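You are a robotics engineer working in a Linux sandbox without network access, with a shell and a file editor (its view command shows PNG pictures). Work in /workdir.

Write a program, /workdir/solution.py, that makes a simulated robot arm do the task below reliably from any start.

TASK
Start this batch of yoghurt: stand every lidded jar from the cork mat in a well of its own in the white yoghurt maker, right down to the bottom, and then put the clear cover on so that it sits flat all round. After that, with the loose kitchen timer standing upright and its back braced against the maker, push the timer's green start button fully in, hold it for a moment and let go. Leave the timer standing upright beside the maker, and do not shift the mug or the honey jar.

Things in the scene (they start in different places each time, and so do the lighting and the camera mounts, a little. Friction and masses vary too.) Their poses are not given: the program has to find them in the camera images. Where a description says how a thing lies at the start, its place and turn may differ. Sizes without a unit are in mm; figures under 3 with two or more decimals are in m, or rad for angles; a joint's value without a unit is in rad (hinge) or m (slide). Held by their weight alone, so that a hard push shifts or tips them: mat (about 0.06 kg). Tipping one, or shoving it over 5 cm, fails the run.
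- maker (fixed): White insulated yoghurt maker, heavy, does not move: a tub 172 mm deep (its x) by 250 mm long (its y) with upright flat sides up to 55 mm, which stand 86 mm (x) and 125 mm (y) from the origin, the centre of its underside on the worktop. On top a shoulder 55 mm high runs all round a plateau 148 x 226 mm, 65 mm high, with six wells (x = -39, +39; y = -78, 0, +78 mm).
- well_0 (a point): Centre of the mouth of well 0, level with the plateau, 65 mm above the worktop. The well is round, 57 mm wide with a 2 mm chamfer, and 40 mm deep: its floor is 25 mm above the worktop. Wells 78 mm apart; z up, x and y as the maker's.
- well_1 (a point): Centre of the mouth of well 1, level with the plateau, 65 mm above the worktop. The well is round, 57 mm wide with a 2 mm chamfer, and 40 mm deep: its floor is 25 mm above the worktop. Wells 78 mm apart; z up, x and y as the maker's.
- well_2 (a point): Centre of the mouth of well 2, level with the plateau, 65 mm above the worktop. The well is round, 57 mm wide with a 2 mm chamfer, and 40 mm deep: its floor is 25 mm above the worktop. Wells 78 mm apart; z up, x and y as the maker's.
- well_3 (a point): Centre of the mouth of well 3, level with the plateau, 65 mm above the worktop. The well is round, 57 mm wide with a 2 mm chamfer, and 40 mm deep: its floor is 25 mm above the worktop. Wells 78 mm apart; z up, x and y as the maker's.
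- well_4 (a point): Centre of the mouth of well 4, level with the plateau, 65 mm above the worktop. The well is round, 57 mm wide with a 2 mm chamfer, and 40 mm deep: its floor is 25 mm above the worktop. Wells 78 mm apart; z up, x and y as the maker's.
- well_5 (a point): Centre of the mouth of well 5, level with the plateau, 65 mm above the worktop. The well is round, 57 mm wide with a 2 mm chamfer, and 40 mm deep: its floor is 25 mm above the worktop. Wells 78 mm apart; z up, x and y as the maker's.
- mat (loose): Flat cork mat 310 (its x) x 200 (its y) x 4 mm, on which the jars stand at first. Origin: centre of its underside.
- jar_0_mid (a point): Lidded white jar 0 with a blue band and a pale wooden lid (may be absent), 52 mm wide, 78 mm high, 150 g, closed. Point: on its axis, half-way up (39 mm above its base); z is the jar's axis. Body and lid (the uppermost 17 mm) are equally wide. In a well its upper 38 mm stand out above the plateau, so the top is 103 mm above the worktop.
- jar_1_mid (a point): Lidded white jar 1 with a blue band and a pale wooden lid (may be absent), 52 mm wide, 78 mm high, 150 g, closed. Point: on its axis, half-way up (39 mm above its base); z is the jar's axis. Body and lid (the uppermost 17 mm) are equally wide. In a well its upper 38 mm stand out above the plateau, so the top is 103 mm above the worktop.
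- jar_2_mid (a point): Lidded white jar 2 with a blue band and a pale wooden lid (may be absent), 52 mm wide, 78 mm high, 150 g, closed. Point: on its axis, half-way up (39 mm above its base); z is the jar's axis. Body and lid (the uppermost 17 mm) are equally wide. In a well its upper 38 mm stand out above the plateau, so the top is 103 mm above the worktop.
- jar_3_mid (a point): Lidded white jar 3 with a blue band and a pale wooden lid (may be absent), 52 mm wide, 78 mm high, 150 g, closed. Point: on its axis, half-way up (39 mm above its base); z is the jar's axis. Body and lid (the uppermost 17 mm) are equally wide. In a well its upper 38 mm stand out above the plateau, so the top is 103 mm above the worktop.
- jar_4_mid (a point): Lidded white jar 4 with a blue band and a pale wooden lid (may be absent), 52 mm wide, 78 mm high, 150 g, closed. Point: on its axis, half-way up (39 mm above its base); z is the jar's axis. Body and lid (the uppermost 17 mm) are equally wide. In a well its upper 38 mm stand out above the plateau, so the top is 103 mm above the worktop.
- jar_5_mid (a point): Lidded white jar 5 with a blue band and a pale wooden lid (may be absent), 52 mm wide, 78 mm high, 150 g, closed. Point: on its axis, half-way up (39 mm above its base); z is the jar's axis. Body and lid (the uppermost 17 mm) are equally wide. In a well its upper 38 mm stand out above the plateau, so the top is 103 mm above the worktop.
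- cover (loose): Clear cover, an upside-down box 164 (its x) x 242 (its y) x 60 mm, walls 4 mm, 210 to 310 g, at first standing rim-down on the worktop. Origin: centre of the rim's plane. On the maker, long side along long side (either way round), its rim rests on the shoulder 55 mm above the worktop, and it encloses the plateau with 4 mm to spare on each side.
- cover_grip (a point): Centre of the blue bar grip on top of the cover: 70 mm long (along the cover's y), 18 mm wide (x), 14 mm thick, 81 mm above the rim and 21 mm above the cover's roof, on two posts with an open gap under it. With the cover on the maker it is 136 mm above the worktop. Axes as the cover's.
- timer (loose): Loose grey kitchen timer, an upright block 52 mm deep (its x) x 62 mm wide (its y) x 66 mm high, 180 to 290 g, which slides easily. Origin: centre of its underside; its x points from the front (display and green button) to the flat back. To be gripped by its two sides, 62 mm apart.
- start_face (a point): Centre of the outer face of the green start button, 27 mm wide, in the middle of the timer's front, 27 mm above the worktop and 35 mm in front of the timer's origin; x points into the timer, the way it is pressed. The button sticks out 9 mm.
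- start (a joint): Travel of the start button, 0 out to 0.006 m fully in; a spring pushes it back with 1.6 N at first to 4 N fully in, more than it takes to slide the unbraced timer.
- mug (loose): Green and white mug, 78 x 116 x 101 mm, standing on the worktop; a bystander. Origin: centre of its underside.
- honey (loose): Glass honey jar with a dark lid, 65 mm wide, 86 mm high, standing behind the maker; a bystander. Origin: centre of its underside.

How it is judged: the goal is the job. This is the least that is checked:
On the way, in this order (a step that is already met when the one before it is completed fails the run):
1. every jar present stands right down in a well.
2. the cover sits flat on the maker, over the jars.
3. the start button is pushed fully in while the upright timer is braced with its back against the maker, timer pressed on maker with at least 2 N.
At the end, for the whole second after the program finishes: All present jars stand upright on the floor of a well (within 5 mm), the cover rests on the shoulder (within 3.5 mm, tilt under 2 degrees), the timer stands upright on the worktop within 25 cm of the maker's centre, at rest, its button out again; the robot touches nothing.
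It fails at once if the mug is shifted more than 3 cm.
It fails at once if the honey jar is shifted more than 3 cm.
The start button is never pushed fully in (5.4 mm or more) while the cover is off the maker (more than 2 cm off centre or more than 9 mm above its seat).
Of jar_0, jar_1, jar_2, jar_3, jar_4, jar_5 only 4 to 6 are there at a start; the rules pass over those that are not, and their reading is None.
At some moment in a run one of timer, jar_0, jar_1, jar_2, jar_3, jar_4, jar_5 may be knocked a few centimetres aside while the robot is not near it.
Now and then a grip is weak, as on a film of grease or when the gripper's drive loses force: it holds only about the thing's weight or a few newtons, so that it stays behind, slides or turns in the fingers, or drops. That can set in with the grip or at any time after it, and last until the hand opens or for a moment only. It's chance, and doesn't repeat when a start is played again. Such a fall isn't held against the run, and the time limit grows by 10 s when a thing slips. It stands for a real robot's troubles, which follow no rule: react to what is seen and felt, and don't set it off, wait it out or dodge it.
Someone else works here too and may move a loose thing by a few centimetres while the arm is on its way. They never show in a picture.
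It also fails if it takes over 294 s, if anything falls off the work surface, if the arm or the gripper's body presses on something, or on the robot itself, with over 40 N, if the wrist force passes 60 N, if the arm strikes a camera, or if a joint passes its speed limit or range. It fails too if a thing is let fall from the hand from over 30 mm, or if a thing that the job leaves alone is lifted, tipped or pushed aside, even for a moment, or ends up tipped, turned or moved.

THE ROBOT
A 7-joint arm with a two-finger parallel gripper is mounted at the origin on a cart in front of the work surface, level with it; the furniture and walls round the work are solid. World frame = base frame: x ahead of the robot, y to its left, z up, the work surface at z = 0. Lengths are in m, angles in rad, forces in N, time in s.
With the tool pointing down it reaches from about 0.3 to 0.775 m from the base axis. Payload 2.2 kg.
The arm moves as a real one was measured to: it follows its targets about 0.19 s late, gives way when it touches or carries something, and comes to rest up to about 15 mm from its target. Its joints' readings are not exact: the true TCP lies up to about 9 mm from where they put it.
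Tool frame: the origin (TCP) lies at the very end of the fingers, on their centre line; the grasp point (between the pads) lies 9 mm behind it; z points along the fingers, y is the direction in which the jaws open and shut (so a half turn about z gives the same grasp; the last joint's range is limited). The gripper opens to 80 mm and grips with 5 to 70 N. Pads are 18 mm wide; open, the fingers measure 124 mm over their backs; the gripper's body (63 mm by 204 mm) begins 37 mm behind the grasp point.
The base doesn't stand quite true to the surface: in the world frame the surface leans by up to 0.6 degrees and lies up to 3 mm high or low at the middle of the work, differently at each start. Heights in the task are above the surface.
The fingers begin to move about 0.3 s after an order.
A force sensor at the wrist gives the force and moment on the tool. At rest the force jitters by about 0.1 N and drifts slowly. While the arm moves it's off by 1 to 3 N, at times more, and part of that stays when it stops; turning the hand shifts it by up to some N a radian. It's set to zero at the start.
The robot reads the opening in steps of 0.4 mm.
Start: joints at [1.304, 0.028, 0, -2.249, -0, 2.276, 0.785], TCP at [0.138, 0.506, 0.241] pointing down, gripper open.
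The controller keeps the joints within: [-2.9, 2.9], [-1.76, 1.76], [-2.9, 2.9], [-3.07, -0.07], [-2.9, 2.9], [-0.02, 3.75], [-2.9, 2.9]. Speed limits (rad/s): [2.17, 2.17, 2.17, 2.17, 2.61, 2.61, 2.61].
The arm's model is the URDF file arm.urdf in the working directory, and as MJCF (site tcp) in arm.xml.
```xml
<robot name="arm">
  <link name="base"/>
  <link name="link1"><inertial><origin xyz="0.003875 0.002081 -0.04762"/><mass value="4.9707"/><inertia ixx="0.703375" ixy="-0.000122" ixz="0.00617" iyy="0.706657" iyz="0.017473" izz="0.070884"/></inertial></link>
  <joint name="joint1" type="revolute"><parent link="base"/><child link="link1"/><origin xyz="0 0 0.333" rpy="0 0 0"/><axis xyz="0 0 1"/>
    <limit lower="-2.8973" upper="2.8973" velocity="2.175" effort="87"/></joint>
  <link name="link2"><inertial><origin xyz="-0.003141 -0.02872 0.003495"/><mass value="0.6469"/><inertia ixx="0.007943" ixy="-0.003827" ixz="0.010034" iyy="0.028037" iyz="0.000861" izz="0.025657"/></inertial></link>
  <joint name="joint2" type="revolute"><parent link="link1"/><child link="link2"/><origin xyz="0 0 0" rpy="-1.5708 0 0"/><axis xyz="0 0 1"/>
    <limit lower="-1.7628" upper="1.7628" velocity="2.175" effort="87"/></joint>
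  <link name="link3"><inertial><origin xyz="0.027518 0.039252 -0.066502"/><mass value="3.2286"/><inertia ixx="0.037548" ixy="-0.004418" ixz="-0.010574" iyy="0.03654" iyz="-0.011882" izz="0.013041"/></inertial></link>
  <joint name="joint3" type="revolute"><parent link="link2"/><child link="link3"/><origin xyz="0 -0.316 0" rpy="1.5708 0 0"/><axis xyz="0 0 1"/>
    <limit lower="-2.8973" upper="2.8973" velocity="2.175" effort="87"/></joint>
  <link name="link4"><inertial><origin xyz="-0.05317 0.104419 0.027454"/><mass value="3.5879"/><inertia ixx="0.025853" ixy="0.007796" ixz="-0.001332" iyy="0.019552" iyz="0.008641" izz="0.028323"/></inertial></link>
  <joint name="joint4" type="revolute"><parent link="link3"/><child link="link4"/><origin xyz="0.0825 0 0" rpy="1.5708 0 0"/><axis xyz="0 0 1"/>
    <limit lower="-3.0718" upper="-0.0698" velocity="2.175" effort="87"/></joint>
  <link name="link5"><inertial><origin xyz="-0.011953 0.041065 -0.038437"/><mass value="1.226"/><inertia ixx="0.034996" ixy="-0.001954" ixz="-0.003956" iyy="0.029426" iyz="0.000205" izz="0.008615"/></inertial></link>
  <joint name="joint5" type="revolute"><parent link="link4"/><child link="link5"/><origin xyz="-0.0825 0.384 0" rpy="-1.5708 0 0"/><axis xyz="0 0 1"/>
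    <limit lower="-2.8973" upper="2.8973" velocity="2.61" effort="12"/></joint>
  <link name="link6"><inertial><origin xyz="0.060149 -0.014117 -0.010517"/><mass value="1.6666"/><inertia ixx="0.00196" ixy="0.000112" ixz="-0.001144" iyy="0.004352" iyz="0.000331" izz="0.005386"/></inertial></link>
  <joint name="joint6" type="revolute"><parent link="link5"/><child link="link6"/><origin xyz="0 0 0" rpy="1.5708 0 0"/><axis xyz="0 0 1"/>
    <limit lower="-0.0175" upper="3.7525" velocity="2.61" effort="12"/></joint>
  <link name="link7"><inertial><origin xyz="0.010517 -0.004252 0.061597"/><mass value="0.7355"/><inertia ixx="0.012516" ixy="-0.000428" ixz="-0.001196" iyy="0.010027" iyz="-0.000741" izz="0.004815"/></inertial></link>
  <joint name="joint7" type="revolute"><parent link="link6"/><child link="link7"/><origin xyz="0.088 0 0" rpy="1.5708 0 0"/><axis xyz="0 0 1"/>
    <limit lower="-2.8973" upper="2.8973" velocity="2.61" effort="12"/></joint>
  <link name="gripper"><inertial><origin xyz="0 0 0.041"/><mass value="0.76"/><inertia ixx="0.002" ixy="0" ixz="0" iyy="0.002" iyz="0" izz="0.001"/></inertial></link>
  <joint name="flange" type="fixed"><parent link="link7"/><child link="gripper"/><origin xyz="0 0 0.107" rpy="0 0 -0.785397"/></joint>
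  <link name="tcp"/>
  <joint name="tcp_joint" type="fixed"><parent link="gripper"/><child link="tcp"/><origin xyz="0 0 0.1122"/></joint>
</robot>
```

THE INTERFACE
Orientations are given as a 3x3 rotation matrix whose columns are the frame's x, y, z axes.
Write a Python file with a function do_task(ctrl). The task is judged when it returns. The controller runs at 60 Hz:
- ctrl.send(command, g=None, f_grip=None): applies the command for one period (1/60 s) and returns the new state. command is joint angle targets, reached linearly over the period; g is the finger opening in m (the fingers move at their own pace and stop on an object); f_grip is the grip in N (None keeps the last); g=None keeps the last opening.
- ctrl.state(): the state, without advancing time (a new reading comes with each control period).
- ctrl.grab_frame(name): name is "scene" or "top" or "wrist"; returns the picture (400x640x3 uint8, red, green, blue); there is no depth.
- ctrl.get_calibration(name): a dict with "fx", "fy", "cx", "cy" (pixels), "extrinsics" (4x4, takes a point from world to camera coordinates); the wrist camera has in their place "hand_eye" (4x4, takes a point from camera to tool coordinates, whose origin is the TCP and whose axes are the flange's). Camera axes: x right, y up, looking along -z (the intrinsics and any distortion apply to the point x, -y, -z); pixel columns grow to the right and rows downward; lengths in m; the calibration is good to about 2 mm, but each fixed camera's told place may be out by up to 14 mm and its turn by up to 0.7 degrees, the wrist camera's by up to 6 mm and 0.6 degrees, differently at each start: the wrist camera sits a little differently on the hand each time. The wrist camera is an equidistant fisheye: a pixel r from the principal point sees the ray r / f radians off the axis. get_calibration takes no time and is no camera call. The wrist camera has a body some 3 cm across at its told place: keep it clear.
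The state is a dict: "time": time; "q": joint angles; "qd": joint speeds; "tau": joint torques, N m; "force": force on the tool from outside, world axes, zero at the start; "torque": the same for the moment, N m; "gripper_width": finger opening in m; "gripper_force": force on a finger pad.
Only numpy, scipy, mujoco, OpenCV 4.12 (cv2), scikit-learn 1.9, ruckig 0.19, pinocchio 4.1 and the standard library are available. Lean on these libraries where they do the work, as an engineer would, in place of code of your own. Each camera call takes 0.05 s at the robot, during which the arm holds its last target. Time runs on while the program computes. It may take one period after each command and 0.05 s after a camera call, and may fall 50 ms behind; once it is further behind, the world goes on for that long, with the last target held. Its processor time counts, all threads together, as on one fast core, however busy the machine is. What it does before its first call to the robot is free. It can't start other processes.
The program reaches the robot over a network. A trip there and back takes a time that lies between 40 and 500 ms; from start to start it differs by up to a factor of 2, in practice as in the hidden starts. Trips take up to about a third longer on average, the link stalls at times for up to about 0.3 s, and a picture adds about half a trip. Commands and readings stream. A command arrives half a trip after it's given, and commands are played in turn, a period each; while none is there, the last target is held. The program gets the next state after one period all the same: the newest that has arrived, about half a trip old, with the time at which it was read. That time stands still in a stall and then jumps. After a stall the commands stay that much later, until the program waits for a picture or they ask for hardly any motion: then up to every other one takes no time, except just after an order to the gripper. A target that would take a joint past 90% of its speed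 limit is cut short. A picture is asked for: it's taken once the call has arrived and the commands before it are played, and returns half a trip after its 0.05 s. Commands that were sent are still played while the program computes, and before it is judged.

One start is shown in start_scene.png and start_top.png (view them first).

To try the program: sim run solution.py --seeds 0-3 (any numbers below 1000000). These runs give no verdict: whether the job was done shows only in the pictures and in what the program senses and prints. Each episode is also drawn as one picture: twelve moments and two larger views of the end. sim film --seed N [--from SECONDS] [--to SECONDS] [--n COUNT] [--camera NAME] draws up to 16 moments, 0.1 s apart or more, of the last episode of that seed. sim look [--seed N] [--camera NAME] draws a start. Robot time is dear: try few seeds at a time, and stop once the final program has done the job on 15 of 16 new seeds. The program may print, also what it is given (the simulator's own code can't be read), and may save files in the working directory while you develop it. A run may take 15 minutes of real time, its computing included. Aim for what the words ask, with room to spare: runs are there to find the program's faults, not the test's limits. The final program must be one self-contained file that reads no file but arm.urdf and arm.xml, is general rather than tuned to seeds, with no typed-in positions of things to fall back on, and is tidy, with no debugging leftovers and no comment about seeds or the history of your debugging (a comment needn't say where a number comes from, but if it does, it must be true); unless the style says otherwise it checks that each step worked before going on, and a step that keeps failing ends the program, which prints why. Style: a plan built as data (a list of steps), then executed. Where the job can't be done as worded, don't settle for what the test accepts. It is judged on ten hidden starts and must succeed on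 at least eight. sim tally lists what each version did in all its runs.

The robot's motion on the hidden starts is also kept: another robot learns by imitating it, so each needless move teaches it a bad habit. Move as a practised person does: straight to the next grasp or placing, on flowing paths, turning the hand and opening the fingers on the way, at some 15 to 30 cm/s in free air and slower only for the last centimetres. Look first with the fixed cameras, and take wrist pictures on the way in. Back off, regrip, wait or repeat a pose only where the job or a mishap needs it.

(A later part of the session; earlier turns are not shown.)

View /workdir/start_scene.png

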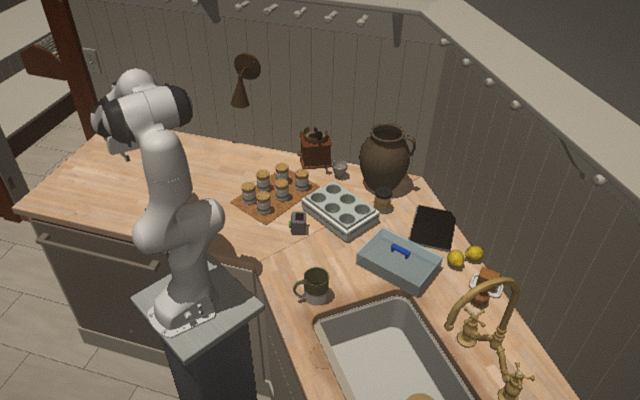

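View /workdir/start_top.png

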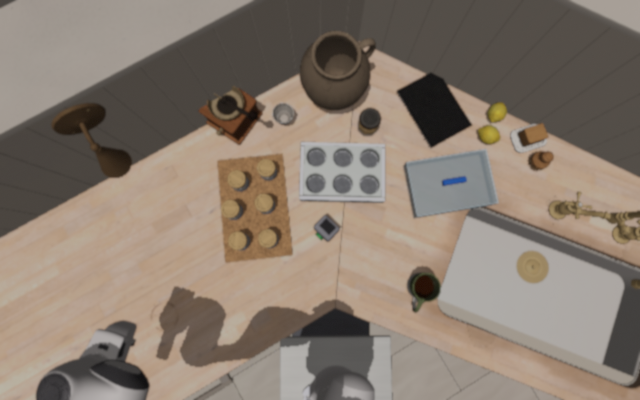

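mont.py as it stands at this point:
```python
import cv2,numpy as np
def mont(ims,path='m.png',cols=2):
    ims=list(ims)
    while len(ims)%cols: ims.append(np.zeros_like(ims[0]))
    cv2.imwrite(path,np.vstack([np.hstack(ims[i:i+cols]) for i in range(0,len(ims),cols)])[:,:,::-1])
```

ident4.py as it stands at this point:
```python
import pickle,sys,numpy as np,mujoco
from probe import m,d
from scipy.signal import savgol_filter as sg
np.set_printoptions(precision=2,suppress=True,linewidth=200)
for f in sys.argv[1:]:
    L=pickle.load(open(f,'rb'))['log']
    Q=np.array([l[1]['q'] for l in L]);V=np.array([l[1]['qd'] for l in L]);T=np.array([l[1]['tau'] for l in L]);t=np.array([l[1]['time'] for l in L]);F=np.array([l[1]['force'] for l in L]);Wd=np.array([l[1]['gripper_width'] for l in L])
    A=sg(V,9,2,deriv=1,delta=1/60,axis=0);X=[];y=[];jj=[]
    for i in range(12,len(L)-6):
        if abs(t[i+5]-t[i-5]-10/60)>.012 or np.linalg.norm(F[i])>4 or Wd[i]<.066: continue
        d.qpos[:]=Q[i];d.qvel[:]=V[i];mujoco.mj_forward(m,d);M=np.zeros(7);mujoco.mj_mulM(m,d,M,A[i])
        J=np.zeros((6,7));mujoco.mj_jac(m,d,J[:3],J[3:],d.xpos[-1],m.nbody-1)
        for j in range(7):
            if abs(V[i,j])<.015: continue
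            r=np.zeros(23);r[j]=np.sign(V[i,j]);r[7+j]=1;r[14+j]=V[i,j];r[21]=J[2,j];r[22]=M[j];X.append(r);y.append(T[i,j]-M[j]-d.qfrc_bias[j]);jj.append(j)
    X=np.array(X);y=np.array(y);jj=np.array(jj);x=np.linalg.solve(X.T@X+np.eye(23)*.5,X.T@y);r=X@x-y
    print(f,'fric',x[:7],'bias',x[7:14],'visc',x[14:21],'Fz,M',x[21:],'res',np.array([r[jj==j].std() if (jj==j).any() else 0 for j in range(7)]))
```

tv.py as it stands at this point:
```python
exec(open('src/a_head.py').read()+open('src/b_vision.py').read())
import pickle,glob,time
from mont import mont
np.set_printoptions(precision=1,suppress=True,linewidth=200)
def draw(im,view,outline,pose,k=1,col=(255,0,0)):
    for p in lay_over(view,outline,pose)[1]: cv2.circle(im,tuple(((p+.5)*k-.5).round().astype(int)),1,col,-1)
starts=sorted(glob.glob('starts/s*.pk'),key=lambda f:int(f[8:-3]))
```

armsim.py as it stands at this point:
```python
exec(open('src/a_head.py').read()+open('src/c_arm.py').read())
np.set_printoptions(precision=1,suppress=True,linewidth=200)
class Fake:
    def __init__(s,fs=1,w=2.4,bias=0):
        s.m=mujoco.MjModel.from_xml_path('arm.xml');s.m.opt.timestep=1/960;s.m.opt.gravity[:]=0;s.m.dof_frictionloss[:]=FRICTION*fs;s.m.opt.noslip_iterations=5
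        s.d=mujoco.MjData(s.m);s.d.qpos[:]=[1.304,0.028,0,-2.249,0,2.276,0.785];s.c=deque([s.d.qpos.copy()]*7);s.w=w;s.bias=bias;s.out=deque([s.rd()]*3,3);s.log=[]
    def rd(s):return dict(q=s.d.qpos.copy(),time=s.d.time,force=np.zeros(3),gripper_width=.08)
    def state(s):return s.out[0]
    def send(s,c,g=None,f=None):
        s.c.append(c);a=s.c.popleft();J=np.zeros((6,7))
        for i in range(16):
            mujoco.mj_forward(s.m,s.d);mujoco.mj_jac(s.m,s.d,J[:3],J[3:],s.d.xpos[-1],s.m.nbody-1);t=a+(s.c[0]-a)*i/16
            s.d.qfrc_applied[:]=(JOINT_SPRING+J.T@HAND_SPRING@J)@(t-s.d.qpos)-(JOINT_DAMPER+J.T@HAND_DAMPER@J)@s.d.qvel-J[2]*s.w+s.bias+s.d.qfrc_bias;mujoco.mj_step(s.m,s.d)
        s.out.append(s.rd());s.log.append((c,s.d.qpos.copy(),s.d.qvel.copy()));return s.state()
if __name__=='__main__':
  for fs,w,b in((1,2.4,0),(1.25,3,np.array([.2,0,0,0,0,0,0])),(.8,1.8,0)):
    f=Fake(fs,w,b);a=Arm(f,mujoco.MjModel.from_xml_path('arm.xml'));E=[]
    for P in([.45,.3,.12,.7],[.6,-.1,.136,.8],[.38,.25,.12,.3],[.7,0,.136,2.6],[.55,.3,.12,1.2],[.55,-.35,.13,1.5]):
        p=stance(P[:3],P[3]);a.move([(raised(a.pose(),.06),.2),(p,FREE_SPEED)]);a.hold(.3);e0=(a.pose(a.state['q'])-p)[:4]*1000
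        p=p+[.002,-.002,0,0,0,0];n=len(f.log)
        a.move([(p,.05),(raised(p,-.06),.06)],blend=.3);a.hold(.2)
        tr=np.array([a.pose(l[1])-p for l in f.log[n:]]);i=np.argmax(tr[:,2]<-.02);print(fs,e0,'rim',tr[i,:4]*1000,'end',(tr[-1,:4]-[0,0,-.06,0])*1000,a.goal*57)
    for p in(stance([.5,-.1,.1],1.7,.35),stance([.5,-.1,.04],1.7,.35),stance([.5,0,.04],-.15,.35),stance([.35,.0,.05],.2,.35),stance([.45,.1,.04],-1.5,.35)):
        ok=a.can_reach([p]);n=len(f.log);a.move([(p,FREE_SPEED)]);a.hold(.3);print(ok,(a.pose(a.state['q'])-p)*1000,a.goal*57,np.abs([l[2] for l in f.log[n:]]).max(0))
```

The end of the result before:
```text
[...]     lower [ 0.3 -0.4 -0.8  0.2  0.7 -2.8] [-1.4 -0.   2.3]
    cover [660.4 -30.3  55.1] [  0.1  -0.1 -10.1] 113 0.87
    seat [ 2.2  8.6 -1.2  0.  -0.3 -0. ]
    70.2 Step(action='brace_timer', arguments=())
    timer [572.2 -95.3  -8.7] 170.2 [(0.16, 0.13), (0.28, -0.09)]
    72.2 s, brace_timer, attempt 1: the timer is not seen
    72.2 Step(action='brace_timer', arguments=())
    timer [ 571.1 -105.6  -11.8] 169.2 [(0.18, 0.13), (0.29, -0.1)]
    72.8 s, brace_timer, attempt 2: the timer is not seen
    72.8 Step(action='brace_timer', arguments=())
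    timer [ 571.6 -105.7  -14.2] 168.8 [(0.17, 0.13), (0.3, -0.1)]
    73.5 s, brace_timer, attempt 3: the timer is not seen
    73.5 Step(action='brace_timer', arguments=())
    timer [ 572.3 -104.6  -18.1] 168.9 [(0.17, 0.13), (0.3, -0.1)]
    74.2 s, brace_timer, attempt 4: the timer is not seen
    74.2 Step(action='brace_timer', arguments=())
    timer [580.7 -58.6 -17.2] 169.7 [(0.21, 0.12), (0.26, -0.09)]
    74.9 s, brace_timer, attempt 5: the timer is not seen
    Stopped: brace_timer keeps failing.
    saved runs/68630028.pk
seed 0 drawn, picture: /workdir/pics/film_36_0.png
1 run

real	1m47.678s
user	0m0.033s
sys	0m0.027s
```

```bash
cd /workdir; cat > show.py <<'E'
import pickle,sys,cv2,numpy as np
from mont import mont
o=pickle.load(open(f'runs/r{sys.argv[1]}.pk','rb'));a,b=(float(x) for x in sys.argv[2:4]) if len(sys.argv)>2 else (0.3,999)
ims=[]
for f in o['fr']:
    if a<=f[2]['time']<=b:
        im=np.clip(f[1]*1.3,0,255).astype('uint8');cv2.putText(im,'%.1f'%f[2]['time'],(5,30),0,1,(255,0,0),2);ims.append(im)
ims=ims[:20];k=.75 if len(ims)>9 else 1
mont([cv2.resize(i,None,fx=k,fy=k) for i in ims],cols=4 if k<1 else 3)
E
python show.py 0 1 73
cat > trk.py <<'E'
exec(open('src/a_head.py').read()+open('src/c_arm.py').read())
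import pickle,sys
np.set_printoptions(precision=1,suppress=True,linewidth=220)
o=pickle.load(open(f'runs/r{sys.argv[1]}.pk','rb'));L=o['log']
class C:
    def state(s):return L[0][1]
a=Arm(C(),mujoco.MjModel.from_xml_path('arm.xml'))
for i in range(9,len(L),int(sys.argv[4]) if len(sys.argv)>4 else 4):
    s=L[i][1]
    if float(sys.argv[2])<=s['time']<=float(sys.argv[3]):
        p=a.pose(s['q']);print('%.2f'%s['time'],p[:4]*1000,'err',(p-a.pose(L[i-8][3]))[:3]*1000,'qe',(s['q']-L[i-8][3])*1000,'trim',L[i][4]*1000,'F',s['force'],'%.1f %.0f'%(s['gripper_width']*1000,s['gripper_force']))
E
python trk.py 0 12 16; python trk.py 0 44 47.2 6; python ident4.py runs/r0.pk
```

View /workdir/m.png

```text
12.03 [ 528.   329.9   67.6 2946.3] err [-0.  -0.8  0.6] qe [-2.3 -2.3  1.3 -1.9 -3.4 -0.6  1.1] trim [ 4.6 -2.3 -4.6 -0.3  1.4 -1.9 -4.3] F [-1.8 -1.5 -0.7] 71.9 0
12.09 [ 528.3  330.2   67.8 2946.4] err [ 0.2 -0.6  1. ] qe [-1.9 -2.4  1.1 -1.2 -3.1 -0.8  1. ] trim [ 4.6 -2.3 -4.6 -0.3  1.4 -1.9 -4.3] F [-1.5 -1.2  0. ] 66.0 0
12.16 [ 528.5  330.5   68.1 2946.4] err [ 0.4 -0.2  1.3] qe [-1.5 -2.4  0.9 -0.5 -2.7 -0.8  0.8] trim [ 4.6 -2.3 -4.6 -0.3  1.4 -1.9 -4.3] F [-1.7 -1.1 -0.1] 59.6 0
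12.22 [ 528.5  330.6   68.2 2946.5] err [ 0.5 -0.1  1.4] qe [-1.3 -2.5  0.8 -0.3 -2.6 -0.8  0.7] trim [ 4.6 -2.3 -4.6 -0.3  1.4 -1.9 -4.3] F [-1.9 -0.9 -0.1] 52.9 0
12.29 [ 528.6  330.7   68.2 2946.5] err [ 0.5 -0.   1.4] qe [-0.9 -2.4  0.6 -0.1 -2.4 -0.6  0.7] trim [ 4.6 -2.3 -4.6 -0.3  1.4 -1.9 -4.3] F [-2.1 -1.3  0.4] 51.4 40
12.36 [ 528.6  330.7   68.2 2946.6] err [ 0.5 -0.   1.4] qe [-0.9 -2.3  0.5 -0.1 -2.4 -0.6  0.7] trim [ 4.7 -2.  -4.6 -0.3  1.7 -1.8 -4.4] F [-2.  -1.3  0.1] 51.4 40
12.43 [ 528.6  330.7   68.2 2946.6] err [ 0.6 -0.1  1.4] qe [-0.9 -2.3  0.5 -0.1 -2.4 -0.6  0.7] trim [ 4.9 -1.6 -4.7 -0.3  2.1 -1.7 -4.5] F [-2.  -1.2  0.1] 51.4 40
12.49 [ 528.7  330.8   68.3 2946.6] err [0.6 0.  1.4] qe [-0.9 -2.2  0.5  0.1 -2.4 -0.5  0.7] trim [ 5.  -1.3 -4.8 -0.3  2.5 -1.7 -4.6] F [-2.  -1.2 -1.5] 51.4 40
12.56 [ 528.9  330.9   68.6 2946.5] err [0.8 0.2 0.7] qe [-0.9 -0.3  0.5  0.9 -2.1  1.2  0.6] trim [ 5.2 -1.1 -4.9 -0.4  2.9 -1.8 -4.7] F [-1.8 -0.7 -2.1] 51.4 40
12.62 [ 529.5  330.4   70.8 2946.3] err [ 1.1  0.5 -0.5] qe [ 0.4  2.9 -0.5  2.7 -1.6  3.2  0.8] trim [ 5.3 -1.  -4.9 -0.5  3.1 -1.9 -4.8] F [-2.4 -0.2 -2.6] 51.4 40
12.69 [ 531.1  327.2   75.9 2946.4] err [ 1.   1.2 -1.2] qe [ 3.9  5.1 -2.8  4.3 -0.8  3.2  1.8] trim [ 5.3 -1.  -4.9 -0.5  3.1 -1.9 -4.8] F [-3.   0.3 -2.3] 51.4 40
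12.76 [ 534.6  319.5   82.7 2947. ] err [ 0.6  1.9 -1.3] qe [ 6.9  5.5 -4.4  4.8 -0.1  2.7  2.9] trim [ 5.2 -1.  -4.8 -0.6  3.1 -1.9 -4.7] F [-3.3  0.7 -1.1] 51.4 40
12.82 [ 540.4  306.7   89.5 2947.5] err [ 0.5  2.1 -1. ] qe [ 8.6  4.8 -5.8  4.7  0.3  2.   3.6] trim [ 5.1 -1.1 -4.5 -0.8  3.1 -1.9 -4.5] F [-2.7 -0.  -1.3] 51.4 40
12.89 [ 547.8  290.9   95.6 2948.1] err [ 0.9  1.5 -0.6] qe [ 8.9  4.  -7.   4.5  0.5  1.4  3.2] trim [ 5.  -1.1 -4.2 -0.9  3.1 -1.9 -4.4] F [-2.6 -1.4 -1.7] 51.4 40
12.96 [ 555.4  274.4  101.1 2948.7] err [ 1.3  0.7 -0.4] qe [ 8.4  3.7 -7.8  4.4  0.6  1.1  2.5] trim [ 4.9 -1.1 -3.9 -1.1  3.1 -1.8 -4.2] F [-1.6 -1.6 -0.4] 51.4 40
13.03 [ 562.8  258.2  106.6 2949.6] err [ 1.4  0.3 -0.4] qe [ 7.8  3.7 -8.   4.3  0.6  1.   2. ] trim [ 4.8 -1.2 -3.5 -1.3  3.  -1.8 -4.1] F [-1.3 -2.6 -1.5] 51.4 40
13.09 [ 569.8  242.3  111.9 2950.7] err [ 1.3  0.1 -0.5] qe [ 7.7  3.5 -8.   3.6  0.7  1.5  2. ] trim [ 4.6 -1.3 -3.1 -1.5  3.  -1.8 -3.9] F [-0.9 -0.9 -1.6] 51.4 40
13.16 [ 576.5  226.6  117.1 2952. ] err [ 0.7  0.1 -0.8] qe [ 7.9  2.7 -7.8  1.6  0.7  2.6  2.2] trim [ 4.5 -1.4 -2.8 -1.6  3.  -1.8 -3.8] F [-1.4 -1.5 -0.9] 51.4 40
13.22 [ 583.3  211.2  122.4 2953.5] err [ 0.3  0.4 -0.9] qe [ 8.4  2.5 -7.7  0.8  0.7  2.6  2.6] trim [ 4.3 -1.4 -2.4 -1.7  3.  -1.8 -3.6] F [-2.2 -1.5 -1.5] 51.4 40
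13.29 [ 590.4  195.9  127.9 2954.9] err [ 0.2  0.9 -0.9] qe [ 9.   2.7 -7.6  1.2  0.8  2.3  3. ] trim [ 4.2 -1.5 -2.1 -1.8  2.9 -1.8 -3.5] F [-1.5 -1.3 -2.5] 51.4 40
13.36 [ 597.6  180.6  133.4 2956.4] err [ 0.2  1.3 -0.9] qe [ 9.6  3.  -7.5  1.7  0.8  2.   3.4] trim [ 4.  -1.6 -1.7 -1.9  2.9 -1.8 -3.4] F [-0.9 -1.5 -1.9] 51.4 40
13.43 [ 604.8  165.3  138.7 2957.8] err [ 0.2  1.8 -0.8] qe [10.1  3.  -7.4  2.1  0.9  1.7  3.7] trim [ 3.8 -1.7 -1.4 -2.1  2.8 -1.7 -3.3] F [-1.4 -0.3 -0.2] 51.4 40
13.49 [ 611.9  149.6  143.1 2959.2] err [ 0.1  2.  -0.6] qe [10.5  2.3 -7.4  1.7  0.9  1.2  4. ] trim [ 3.6 -1.8 -1.1 -2.3  2.8 -1.7 -3.2] F [-2.7 -0.7 -1.5] 51.4 40
13.56 [ 618.8  133.6  146.5 2960.6] err [-0.3  2.1  0.2] qe [10.8 -0.2 -7.4 -0.2  1.   0.6  4.1] trim [ 3.4 -1.9 -0.7 -2.5  2.8 -1.6 -3.1] F [-2.4 -0.9 -1.1] 51.4 40
13.62 [ 626.1  117.4  148.1 2962.1] err [-0.6  2.2  0.6] qe [10.9 -1.7 -7.4 -1.3  0.9  0.3  4.2] trim [ 3.2 -1.9 -0.4 -2.6  2.7 -1.6 -3. ] F [-3.  -1.  -1.9] 51.4 40
13.69 [ 633.5  101.   148.4 2963.5] err [-0.7  2.2  0.7] qe [11.1 -2.2 -7.5 -1.9  0.9  0.4  4.2] trim [ 3.  -1.9 -0.1 -2.8  2.7 -1.5 -3. ] F [-1.9 -0.7 -1.5] 51.4 40
13.76 [ 641.    84.7  148.4 2965. ] err [-0.7  2.3  0.5] qe [11.3 -2.1 -7.6 -2.4  1.   0.8  4.2] trim [ 2.8 -2.   0.2 -2.9  2.7 -1.4 -2.9] F [-1.9 -1.6 -1.2] 51.4 40
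13.82 [ 648.5   68.4  148.3 2966.5] err [-0.8  2.5  0.2] qe [11.6 -1.9 -7.7 -2.8  0.9  1.2  4.3] trim [ 2.6 -2.   0.4 -3.   2.6 -1.4 -2.8] F [-3.1 -1.7 -1.8] 51.4 40
13.89 [ 656.    52.   148.2 2967.9] err [-0.8  2.6  0. ] qe [11.8 -1.8 -7.9 -3.   0.9  1.5  4.4] trim [ 2.4 -2.1  0.7 -3.1  2.6 -1.4 -2.8] F [-2.2 -1.9 -1.8] 51.4 40
13.96 [ 663.6   35.7  148.3 2969.4] err [-0.8  2.7 -0. ] qe [12.1 -1.8 -8.  -3.3  0.9  1.7  4.5] trim [ 2.2 -2.1  1.  -3.2  2.6 -1.3 -2.7] F [-3.6 -1.8 -0.2] 51.4 40
14.03 [ 671.1   19.4  148.5 2970.9] err [-0.8  2.9  0. ] qe [12.3 -2.  -8.2 -3.6  0.9  1.8  4.5] trim [ 1.9 -2.2  1.2 -3.3  2.5 -1.3 -2.7] F [-3.1 -1.9 -1.3] 51.4 40
14.09 [ 678.7    3.2  148.7 2972.3] err [-0.8  3.   0.1] qe [12.5 -2.3 -8.3 -3.9  0.9  1.9  4.6] trim [ 1.7 -2.3  1.5 -3.4  2.5 -1.3 -2.7] F [-3.  -0.8 -0.3] 51.4 40
14.16 [ 686.1  -13.   149.  2973.7] err [-0.7  3.   0.1] qe [12.5 -2.6 -8.4 -4.2  0.9  1.9  4.5] trim [ 1.5 -2.3  1.7 -3.5  2.5 -1.2 -2.6] F [-1.8 -0.6 -1.3] 51.4 40
14.22 [ 692.8  -27.5  149.2 2974.9] err [-0.6  2.7  0.2] qe [12.1 -2.5 -8.6 -3.8  0.9  1.5  4. ] trim [ 1.3 -2.4  2.  -3.6  2.4 -1.2 -2.6] F [-0.7 -2.3 -1.8] 51.4 40
14.29 [ 697.5  -38.1  149.3 2975.7] err [-0.5  2.2  0.3] qe [11.1 -2.2 -8.5 -3.1  0.9  1.   3.2] trim [ 1.1 -2.4  2.2 -3.6  2.4 -1.2 -2.6] F [-0.7 -2.9 -1. ] 51.4 40
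14.36 [ 699.6  -43.4  149.3 2976.2] err [-0.6  1.8  0.1] qe [ 9.9 -2.1 -7.9 -3.2  1.   0.6  2.5] trim [ 1.  -2.4  2.3 -3.7  2.4 -1.1 -2.6] F [-1.1 -3.  -1.5] 51.4 40
14.43 [ 700.   -44.6  149.2 2976.5] err [-0.9  2.   0. ] qe [ 9.2 -2.6 -6.9 -4.2  1.   0.6  2.4] trim [ 1.  -2.4  2.3 -3.7  2.4 -1.1 -2.6] F [-1.7 -1.9 -1.6] 51.4 40
14.62 [ 699.9  -43.5  149.1 2977.7] err [-1.   3.2 -0. ] qe [ 9.1 -2.7 -5.  -4.5  1.   0.2  2.5] trim [ 0.8 -2.4  2.4 -3.7  2.4 -1.1 -2.6] F [-1.8 -1.3 -1.4] 51.4 40
14.68 [ 699.9  -43.6  149.1 2977.7] err [-1.   3.1 -0.1] qe [ 9.  -2.7 -5.  -4.5  0.9  0.3  2.5] trim [ 0.4 -2.5  2.8 -3.8  2.3 -0.9 -2.6] F [-1.9 -1.3 -1.5] 51.4 40
14.75 [ 699.9  -43.7  149.1 2977.5] err [-1.  3. -0.] qe [ 8.7 -2.6 -4.9 -4.   1.  -0.6  2.4] trim [-0.4 -2.5  3.4 -3.9  2.2 -0.7 -2.5] F [-1.7 -1.5 -1.3] 51.4 40
14.82 [ 700.   -43.7  148.2 2977.6] err [-0.8  2.9  0.1] qe [ 7.7 -1.1 -4.1 -0.8  1.8 -4.3  2.1] trim [-1.2 -2.3  3.9 -3.6  2.1 -0.5 -2.7] F [-1.7 -1.  -0.2] 51.4 40
14.88 [ 700.4  -43.7  145.4 2977.7] err [-0.4  2.7 -0.2] qe [ 5.7  0.3 -2.6  0.7  3.5 -3.8  1.3] trim [-1.8 -2.3  4.2 -3.5  1.9 -0.4 -2.9] F [-2.  -2.  -1.5] 51.4 40
14.95 [ 699.8  -43.8  141.5 2978.1] err [-1.   2.6 -0.4] qe [ 4.5 -1.2 -1.6 -2.4  4.1 -1.9  0.8] trim [-2.3 -2.3  4.4 -3.4  1.6 -0.3 -3. ] F [-2.6 -1.6 -1.6] 51.4 40
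15.02 [ 699.4  -43.7  137.6 2978.3] err [-1.5  2.6 -0.4] qe [ 4.4 -2.5 -1.6 -4.4  4.2 -1.7  0.7] trim [-2.6 -2.2  4.5 -3.1  1.2 -0.2 -3. ] F [-2.3 -1.8 -2. ] 51.4 40
15.08 [ 699.3  -43.8  133.8 2978.4] err [-1.6  2.5 -0.2] qe [ 4.5 -3.  -1.7 -4.9  4.1 -1.8  0.6] trim [-3.  -2.1  4.6 -2.7  0.9 -0.3 -3.1] F [-2.2 -0.8 -1.3] 51.4 40
15.15 [ 699.4  -43.8  130.  2978.7] err [-1.5  2.5 -0. ] qe [ 4.6 -3.3 -1.8 -4.9  3.9 -1.8  0.6] trim [-3.4 -2.1  4.8 -2.3  0.6 -0.3 -3.1] F [-2.4 -0.9 -1.4] 51.4 40
15.22 [ 700.4  -44.   127.5 2979. ] err [-0.6  2.3  1.5] qe [ 4.6 -4.9 -1.9 -4.5  3.4  0.5  0.5] trim [-3.8 -2.   4.9 -1.9  0.3 -0.4 -3.2] F [-2.2 -1.3  6.4] 51.4 40
15.28 [ 700.6  -44.1  127.5 2978.9] err [-0.4  2.2  5.5] qe [  4.5 -11.4  -1.9  -4.5   3.4  -5.2   0.6] trim [-4.4 -1.5  5.2 -1.2 -0.3 -0.8 -3.3] F [-3.4 -0.9  5.4] 51.4 40
15.35 [ 700.6  -44.1  127.3 2978.8] err [-0.5  2.2  9.4] qe [  4.5 -17.9  -2.   -4.7   3.4 -11.6   0.5] trim [-5.1 -1.1  5.5 -0.5 -0.8 -1.3 -3.4] F [-3.3 -1.2  6.3] 51.4 40
15.42 [ 700.7  -44.2  127.5 2978.8] err [-0.3  2.1  9.5] qe [  4.5 -17.8  -2.   -4.4   3.4 -11.3   0.5] trim [-5.7 -0.6  5.7  0.1 -1.3 -1.8 -3.4] F [-3.9 -1.   4.7] 51.4 40
15.48 [ 700.8  -44.1  127.6 2978.8] err [-0.2  2.1  8.7] qe [  4.4 -16.3  -2.1  -3.9   3.4 -10.2   0.4] trim [-6.4 -0.1  6.   0.8 -1.8 -2.2 -3.5] F [-4.  -0.7  3.2] 51.4 40
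15.55 [ 700.3  -44.1  128.4 2978.9] err [-0.6  1.9  6.9] qe [  4.3 -13.4  -2.1  -3.4   3.2 -10.1   0.3] trim [-6.9  0.8  6.2  1.2 -2.2 -1.9 -3.6] F [-2.3 -1.5 -1.8] 51.4 40
15.62 [ 700.3  -44.3  130.3 2979.4] err [-0.5  1.4  4.2] qe [ 3.8 -8.5 -2.3 -2.7  2.2 -5.9 -0.1] trim [-6.9  0.8  6.2  1.2 -2.2 -1.9 -3.6] F [-1.  -1.4 -1.7] 51.4 40
15.68 [ 700.2  -44.6  133.5 2979.5] err [-0.4  0.6  1.3] qe [ 2.9 -3.4 -2.5 -2.   1.3 -1.7 -0.6] trim [-6.9  0.8  6.2  1.2 -2.2 -1.9 -3.6] F [-1.3 -1.5 -2.2] 51.4 40
15.75 [ 700.   -44.8  137.4 2979.2] err [-0.4 -0.  -0.9] qe [ 2.4  0.4 -2.7 -1.6  1.2  1.3 -1. ] trim [-6.9  0.8  6.2  1.2 -2.2 -1.9 -3.6] F [-1.2 -1.7 -1.5] 51.4 40
15.82 [ 699.8  -44.7  141.1 2979.2] err [-0.5 -0.4 -2.1] qe [ 2.1  2.5 -2.9 -1.5  1.1  2.8 -1.4] trim [-6.9  0.8  6.2  1.2 -2.2 -1.9 -3.6] F [-1.7 -1.3 -1. ] 51.4 40
15.88 [ 699.7  -44.6  143.6 2979.3] err [-0.5 -0.4 -2.6] qe [ 1.9  3.2 -2.8 -1.6  1.1  3.3 -1.6] trim [-6.9  0.8  6.2  1.2 -2.2 -1.9 -3.6] F [-1.5 -1.2 -1.1] 51.4 40
15.95 [ 699.6  -44.5  144.7 2979.4] err [-0.6 -0.5 -2.6] qe [ 1.8  3.1 -2.8 -1.6  1.   3.2 -1.7] trim [-7.1  0.8  6.5  1.4 -2.3 -1.9 -3.4] F [-1.8 -1.  -1.3] 51.4 40
44.06 [ 517.2  297.9  107.  2391.1] err [ 1.3  1.  -0.5] qe [ 8.   4.6 -7.3  5.7  1.  -0.5  2. ] trim [ 4.3 -1.  -2.8 -0.6  3.8 -2.8 -4.9] F [-0.9 -3.1 -1.2] 51.4 40
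44.16 [ 521.5  282.8  111.  2382. ] err [-2.7 11.  -2.5] qe [25.7 10.8 -6.8  9.1  1.2  3.8 13.8] trim [ 4.2 -1.  -2.3 -0.7  3.7 -2.8 -4.7] F [-1.1 -0.4 -0.6] 51.4 40
44.26 [ 524.1  271.6  113.8 2375. ] err [-8.5 25.  -5.7] qe [51.2 18.6 -6.4 11.2  1.3  9.6 31.3] trim [ 4.  -0.8 -1.8 -0.5  3.6 -2.9 -4.6] F [-1.4  0.5 -2.2] 51.4 40
44.36 [ 529.2  255.   117.5 2364.8] err [-11.7  33.7  -8.1] qe [67.1 22.8 -6.2 10.4  1.5 13.3 42. ] trim [ 4.  -0.8 -1.8 -0.5  3.6 -2.9 -4.6] F [-3.3  1.2 -2.4] 51.4 40
44.46 [ 537.6  231.9  122.6 2350.6] err [-11.5  35.7  -8.9] qe [70.5 23.  -6.2  7.7  1.7 15.7 44.1] trim [ 4.  -0.8 -1.8 -0.5  3.6 -2.9 -4.6] F [-2.3  2.2 -2.8] 51.4 40
44.56 [ 547.4  205.   128.8 2334.3] err [-10.   34.   -8.8] qe [66.8 20.5 -6.   4.   2.  17.  41.3] trim [ 4.  -0.8 -1.8 -0.5  3.6 -2.9 -4.6] F [-1.5 -0.5 -1.5] 51.4 40
44.66 [ 556.8  177.4  135.3 2317.7] err [-8.9 31.7 -7.9] qe [62.4 15.2 -5.9 -1.6  2.2 17.8 37.9] trim [ 3.9 -1.  -1.5 -0.7  3.5 -2.9 -4.5] F [ 0.5 -1.7 -1.4] 51.4 40
44.76 [ 564.9  150.8  141.2 2301.7] err [-9.2 30.6 -5.3] qe [60.5  5.2 -6.  -9.2  2.2 15.3 36.3] trim [ 3.9 -1.  -1.5 -0.7  3.5 -2.9 -4.5] F [-1.8 -0.8 -1.6] 51.4 40
44.86 [ 573.3  125.5  145.6 2286.3] err [-9.3 31.  -1.9] qe [ 60.9  -4.8  -6.1 -14.2   2.2  10.3  36.3] trim [ 3.9 -1.  -1.5 -0.7  3.5 -2.9 -4.5] F [-1.6  0.3 -1.7] 51.4 40
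44.96 [ 581.3  100.5  147.9 2271.1] err [-9.8 31.8  0.1] qe [ 61.9 -13.3  -6.3 -21.3   2.    9.1  36.7] trim [ 3.8 -1.1 -1.2 -0.9  3.4 -2.9 -4.4] F [-0.7 -0.2 -1.9] 51.4 40
45.06 [ 589.7   75.4  148.3 2255.9] err [-9.9 32.5  0.4] qe [ 62.4 -17.6  -6.6 -27.4   1.9  11.1  36.5] trim [ 3.7 -1.1 -0.9 -1.   3.3 -2.9 -4.3] F [-1.8 -1.7 -0.4] 51.4 40
45.16 [ 598.3   50.   148.3 2240.5] err [-9.8 32.9  0.1] qe [ 62.3 -20.5  -6.9 -33.1   1.8  13.8  35.9] trim [ 3.5 -1.2 -0.5 -1.3  3.2 -2.8 -4.2] F [-1.9 -0.9 -1.3] 51.4 40
45.26 [ 606.9   24.4  148.2 2225. ] err [-9.4 32.2 -0.2] qe [ 60.1 -22.5  -7.1 -37.5   1.8  16.1  33.7] trim [ 3.2 -1.4 -0.  -1.6  3.1 -2.7 -4.1] F [-1.9  0.1 -1.1] 51.4 40
45.35 [ 614.7    1.   148.3 2210.9] err [-7.5 26.7 -0.3] qe [ 50.4 -20.2  -7.4 -34.    1.7  15.   27.1] trim [ 2.9 -1.6  0.3 -1.8  3.  -2.7 -4.1] F [-0.4 -1.5 -1.4] 51.4 40
45.46 [ 621.9  -21.4  148.4 2197.7] err [-2.4 10.9 -0.2] qe [ 24.9  -7.2  -7.5 -12.7   1.7   6.3  10.8] trim [ 2.9 -1.6  0.3 -1.8  3.  -2.7 -4.1] F [-1.  -2.5 -1.8] 51.4 40
45.77 [ 624.5  -30.3  148.3 2193.8] err [-0.   2.6 -0.3] qe [10.3  0.3 -6.2 -0.3  1.7  0.1  0.9] trim [ 2.7 -1.6  0.5 -1.9  2.9 -2.7 -4.1] F [-1.3 -0.2 -1.3] 51.4 40
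45.88 [ 624.5  -30.3  148.4 2193.8] err [-0.   2.6 -0.3] qe [10.3  0.3 -6.2 -0.3  1.7  0.1  1. ] trim [ 1.7 -2.   1.4 -2.5  2.7 -2.4 -3.8] F [-1.4 -0.2 -1.3] 51.4 40
45.98 [ 624.3  -30.7  147.7 2194.7] err [-0.3  2.2 -0.3] qe [10.6 -0.3 -6.7 -1.2 -0.7  0.4  2.1] trim [ 0.1 -2.4  2.6 -2.8  2.3 -2.2 -3.8] F [-1.4 -0.1 -1.1] 51.4 40
46.08 [ 624.2  -31.   144.1 2195.4] err [-0.5  2.2 -0.1] qe [11.  -1.2 -7.2 -2.1 -0.3  0.4  2.4] trim [-0.8 -2.7  3.1 -3.   1.9 -1.9 -3.5] F [-1.2 -0.7 -1. ] 51.4 40
46.17 [ 623.8  -31.4  138.3 2195.8] err [-1.   1.9 -0.1] qe [ 9.6 -1.3 -6.5 -1.6  0.5 -3.   1.3] trim [-1.7 -3.3  3.6 -3.   1.5 -1.8 -3.3] F [-1.6 -0.6 -1.3] 51.4 40
46.27 [ 624.3  -31.3  132.5 2195.6] err [-0.6  2.   0.1] qe [ 8.7 -1.2 -5.5 -0.9  0.9 -2.6  1.3] trim [-2.9 -3.6  4.4 -2.8  1.3 -1.9 -3.4] F [-0.7 -0.7 -1.5] 51.4 40
46.38 [ 624.7  -31.5  126.8 2195.1] err [-0.3  1.8  0.5] qe [ 7.5 -1.4 -4.7 -0.4  1.2 -2.3  1.2] trim [-4.3 -3.8  5.2 -2.7  1.2 -1.9 -3.6] F [-1.3  0.  -1.6] 51.4 40
46.48 [ 625.4  -32.8  125.3 2193.1] err [0.3 0.4 5. ] qe [ 4.3 -9.  -3.7 -0.1  1.2 -7.1  1.2] trim [-5.2 -3.7  5.8 -2.7  1.  -2.  -3.8] F [-3.   0.4  4.5] 51.4 40
46.58 [ 625.4  -32.8  125.2 2192.8] err [0.3 0.4 8.9] qe [  2.5 -16.3  -1.9  -0.2   1.4 -14.4   1.2] trim [-5.8 -3.6  6.2 -2.6  0.8 -2.2 -4.1] F [-3.3 -0.2  5.8] 51.4 40
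46.67 [ 625.5  -32.6  125.6 2192.9] err [0.4 0.5 8.3] qe [  1.7 -15.1  -1.1  -0.2   1.5 -12.8   1. ] trim [-6.  -3.3  6.3 -2.6  0.6 -2.4 -4.3] F [-3.6  0.4  2. ] 51.4 40
46.77 [ 625.6  -31.9  127.4 2194. ] err [0.5 1.  5.5] qe [ 1.5 -9.8 -0.  -0.1  2.1 -7.1  0.2] trim [-6.1 -3.   6.3 -2.6  0.6 -2.2 -4.4] F [-1.6  0.2 -1.9] 51.4 40
46.88 [ 625.3  -31.6  132.2 2194.8] err [0.3 1.  1.6] qe [ 0.9 -3.   0.3 -0.5  2.7 -0.6 -1.3] trim [-6.1 -3.   6.3 -2.6  0.6 -2.2 -4.4] F [-1.4  0.5 -1.9] 51.4 40
46.98 [ 624.9  -31.7  138.7 2195.9] err [-0.   0.6 -0.6] qe [ 0.1  0.5  0.5 -1.4  2.4  2.9 -2.8] trim [-6.1 -3.   6.3 -2.6  0.6 -2.2 -4.4] F [-1.2  0.4 -1.3] 51.4 40
47.08 [ 624.6  -31.7  143.2 2196.3] err [-0.3  0.3 -1.2] qe [-0.4  0.9  0.6 -2.2  2.2  3.6 -3.4] trim [-6.1 -3.   6.3 -2.6  0.6 -2.2 -4.4] F [-1.6 -0.4 -0.3] 51.4 40
47.17 [ 624.5  -31.7  144.5 2196.3] err [-0.4  0.2 -1. ] qe [-0.6  0.6  0.6 -2.3  2.   3.2 -3.3] trim [-6.  -2.7  6.2 -2.3  0.3 -2.4 -3.9] F [-1.2 -0.2 -1.2] 51.4 40
runs/r0.pk fric [0.8  1.06 0.71 0.66 0.89 0.73 0.35] bias [-0.18 -0.33  0.03 -0.12  0.03 -0.08 -0.  ] visc [-0.52  0.22  0.24 -0.25 -0.05 -0.03 -0.05] Fz,M [ 2.27 -0.01] res [0.24 0.14 0.16 0.1  0.07 0.08 0.05]
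```

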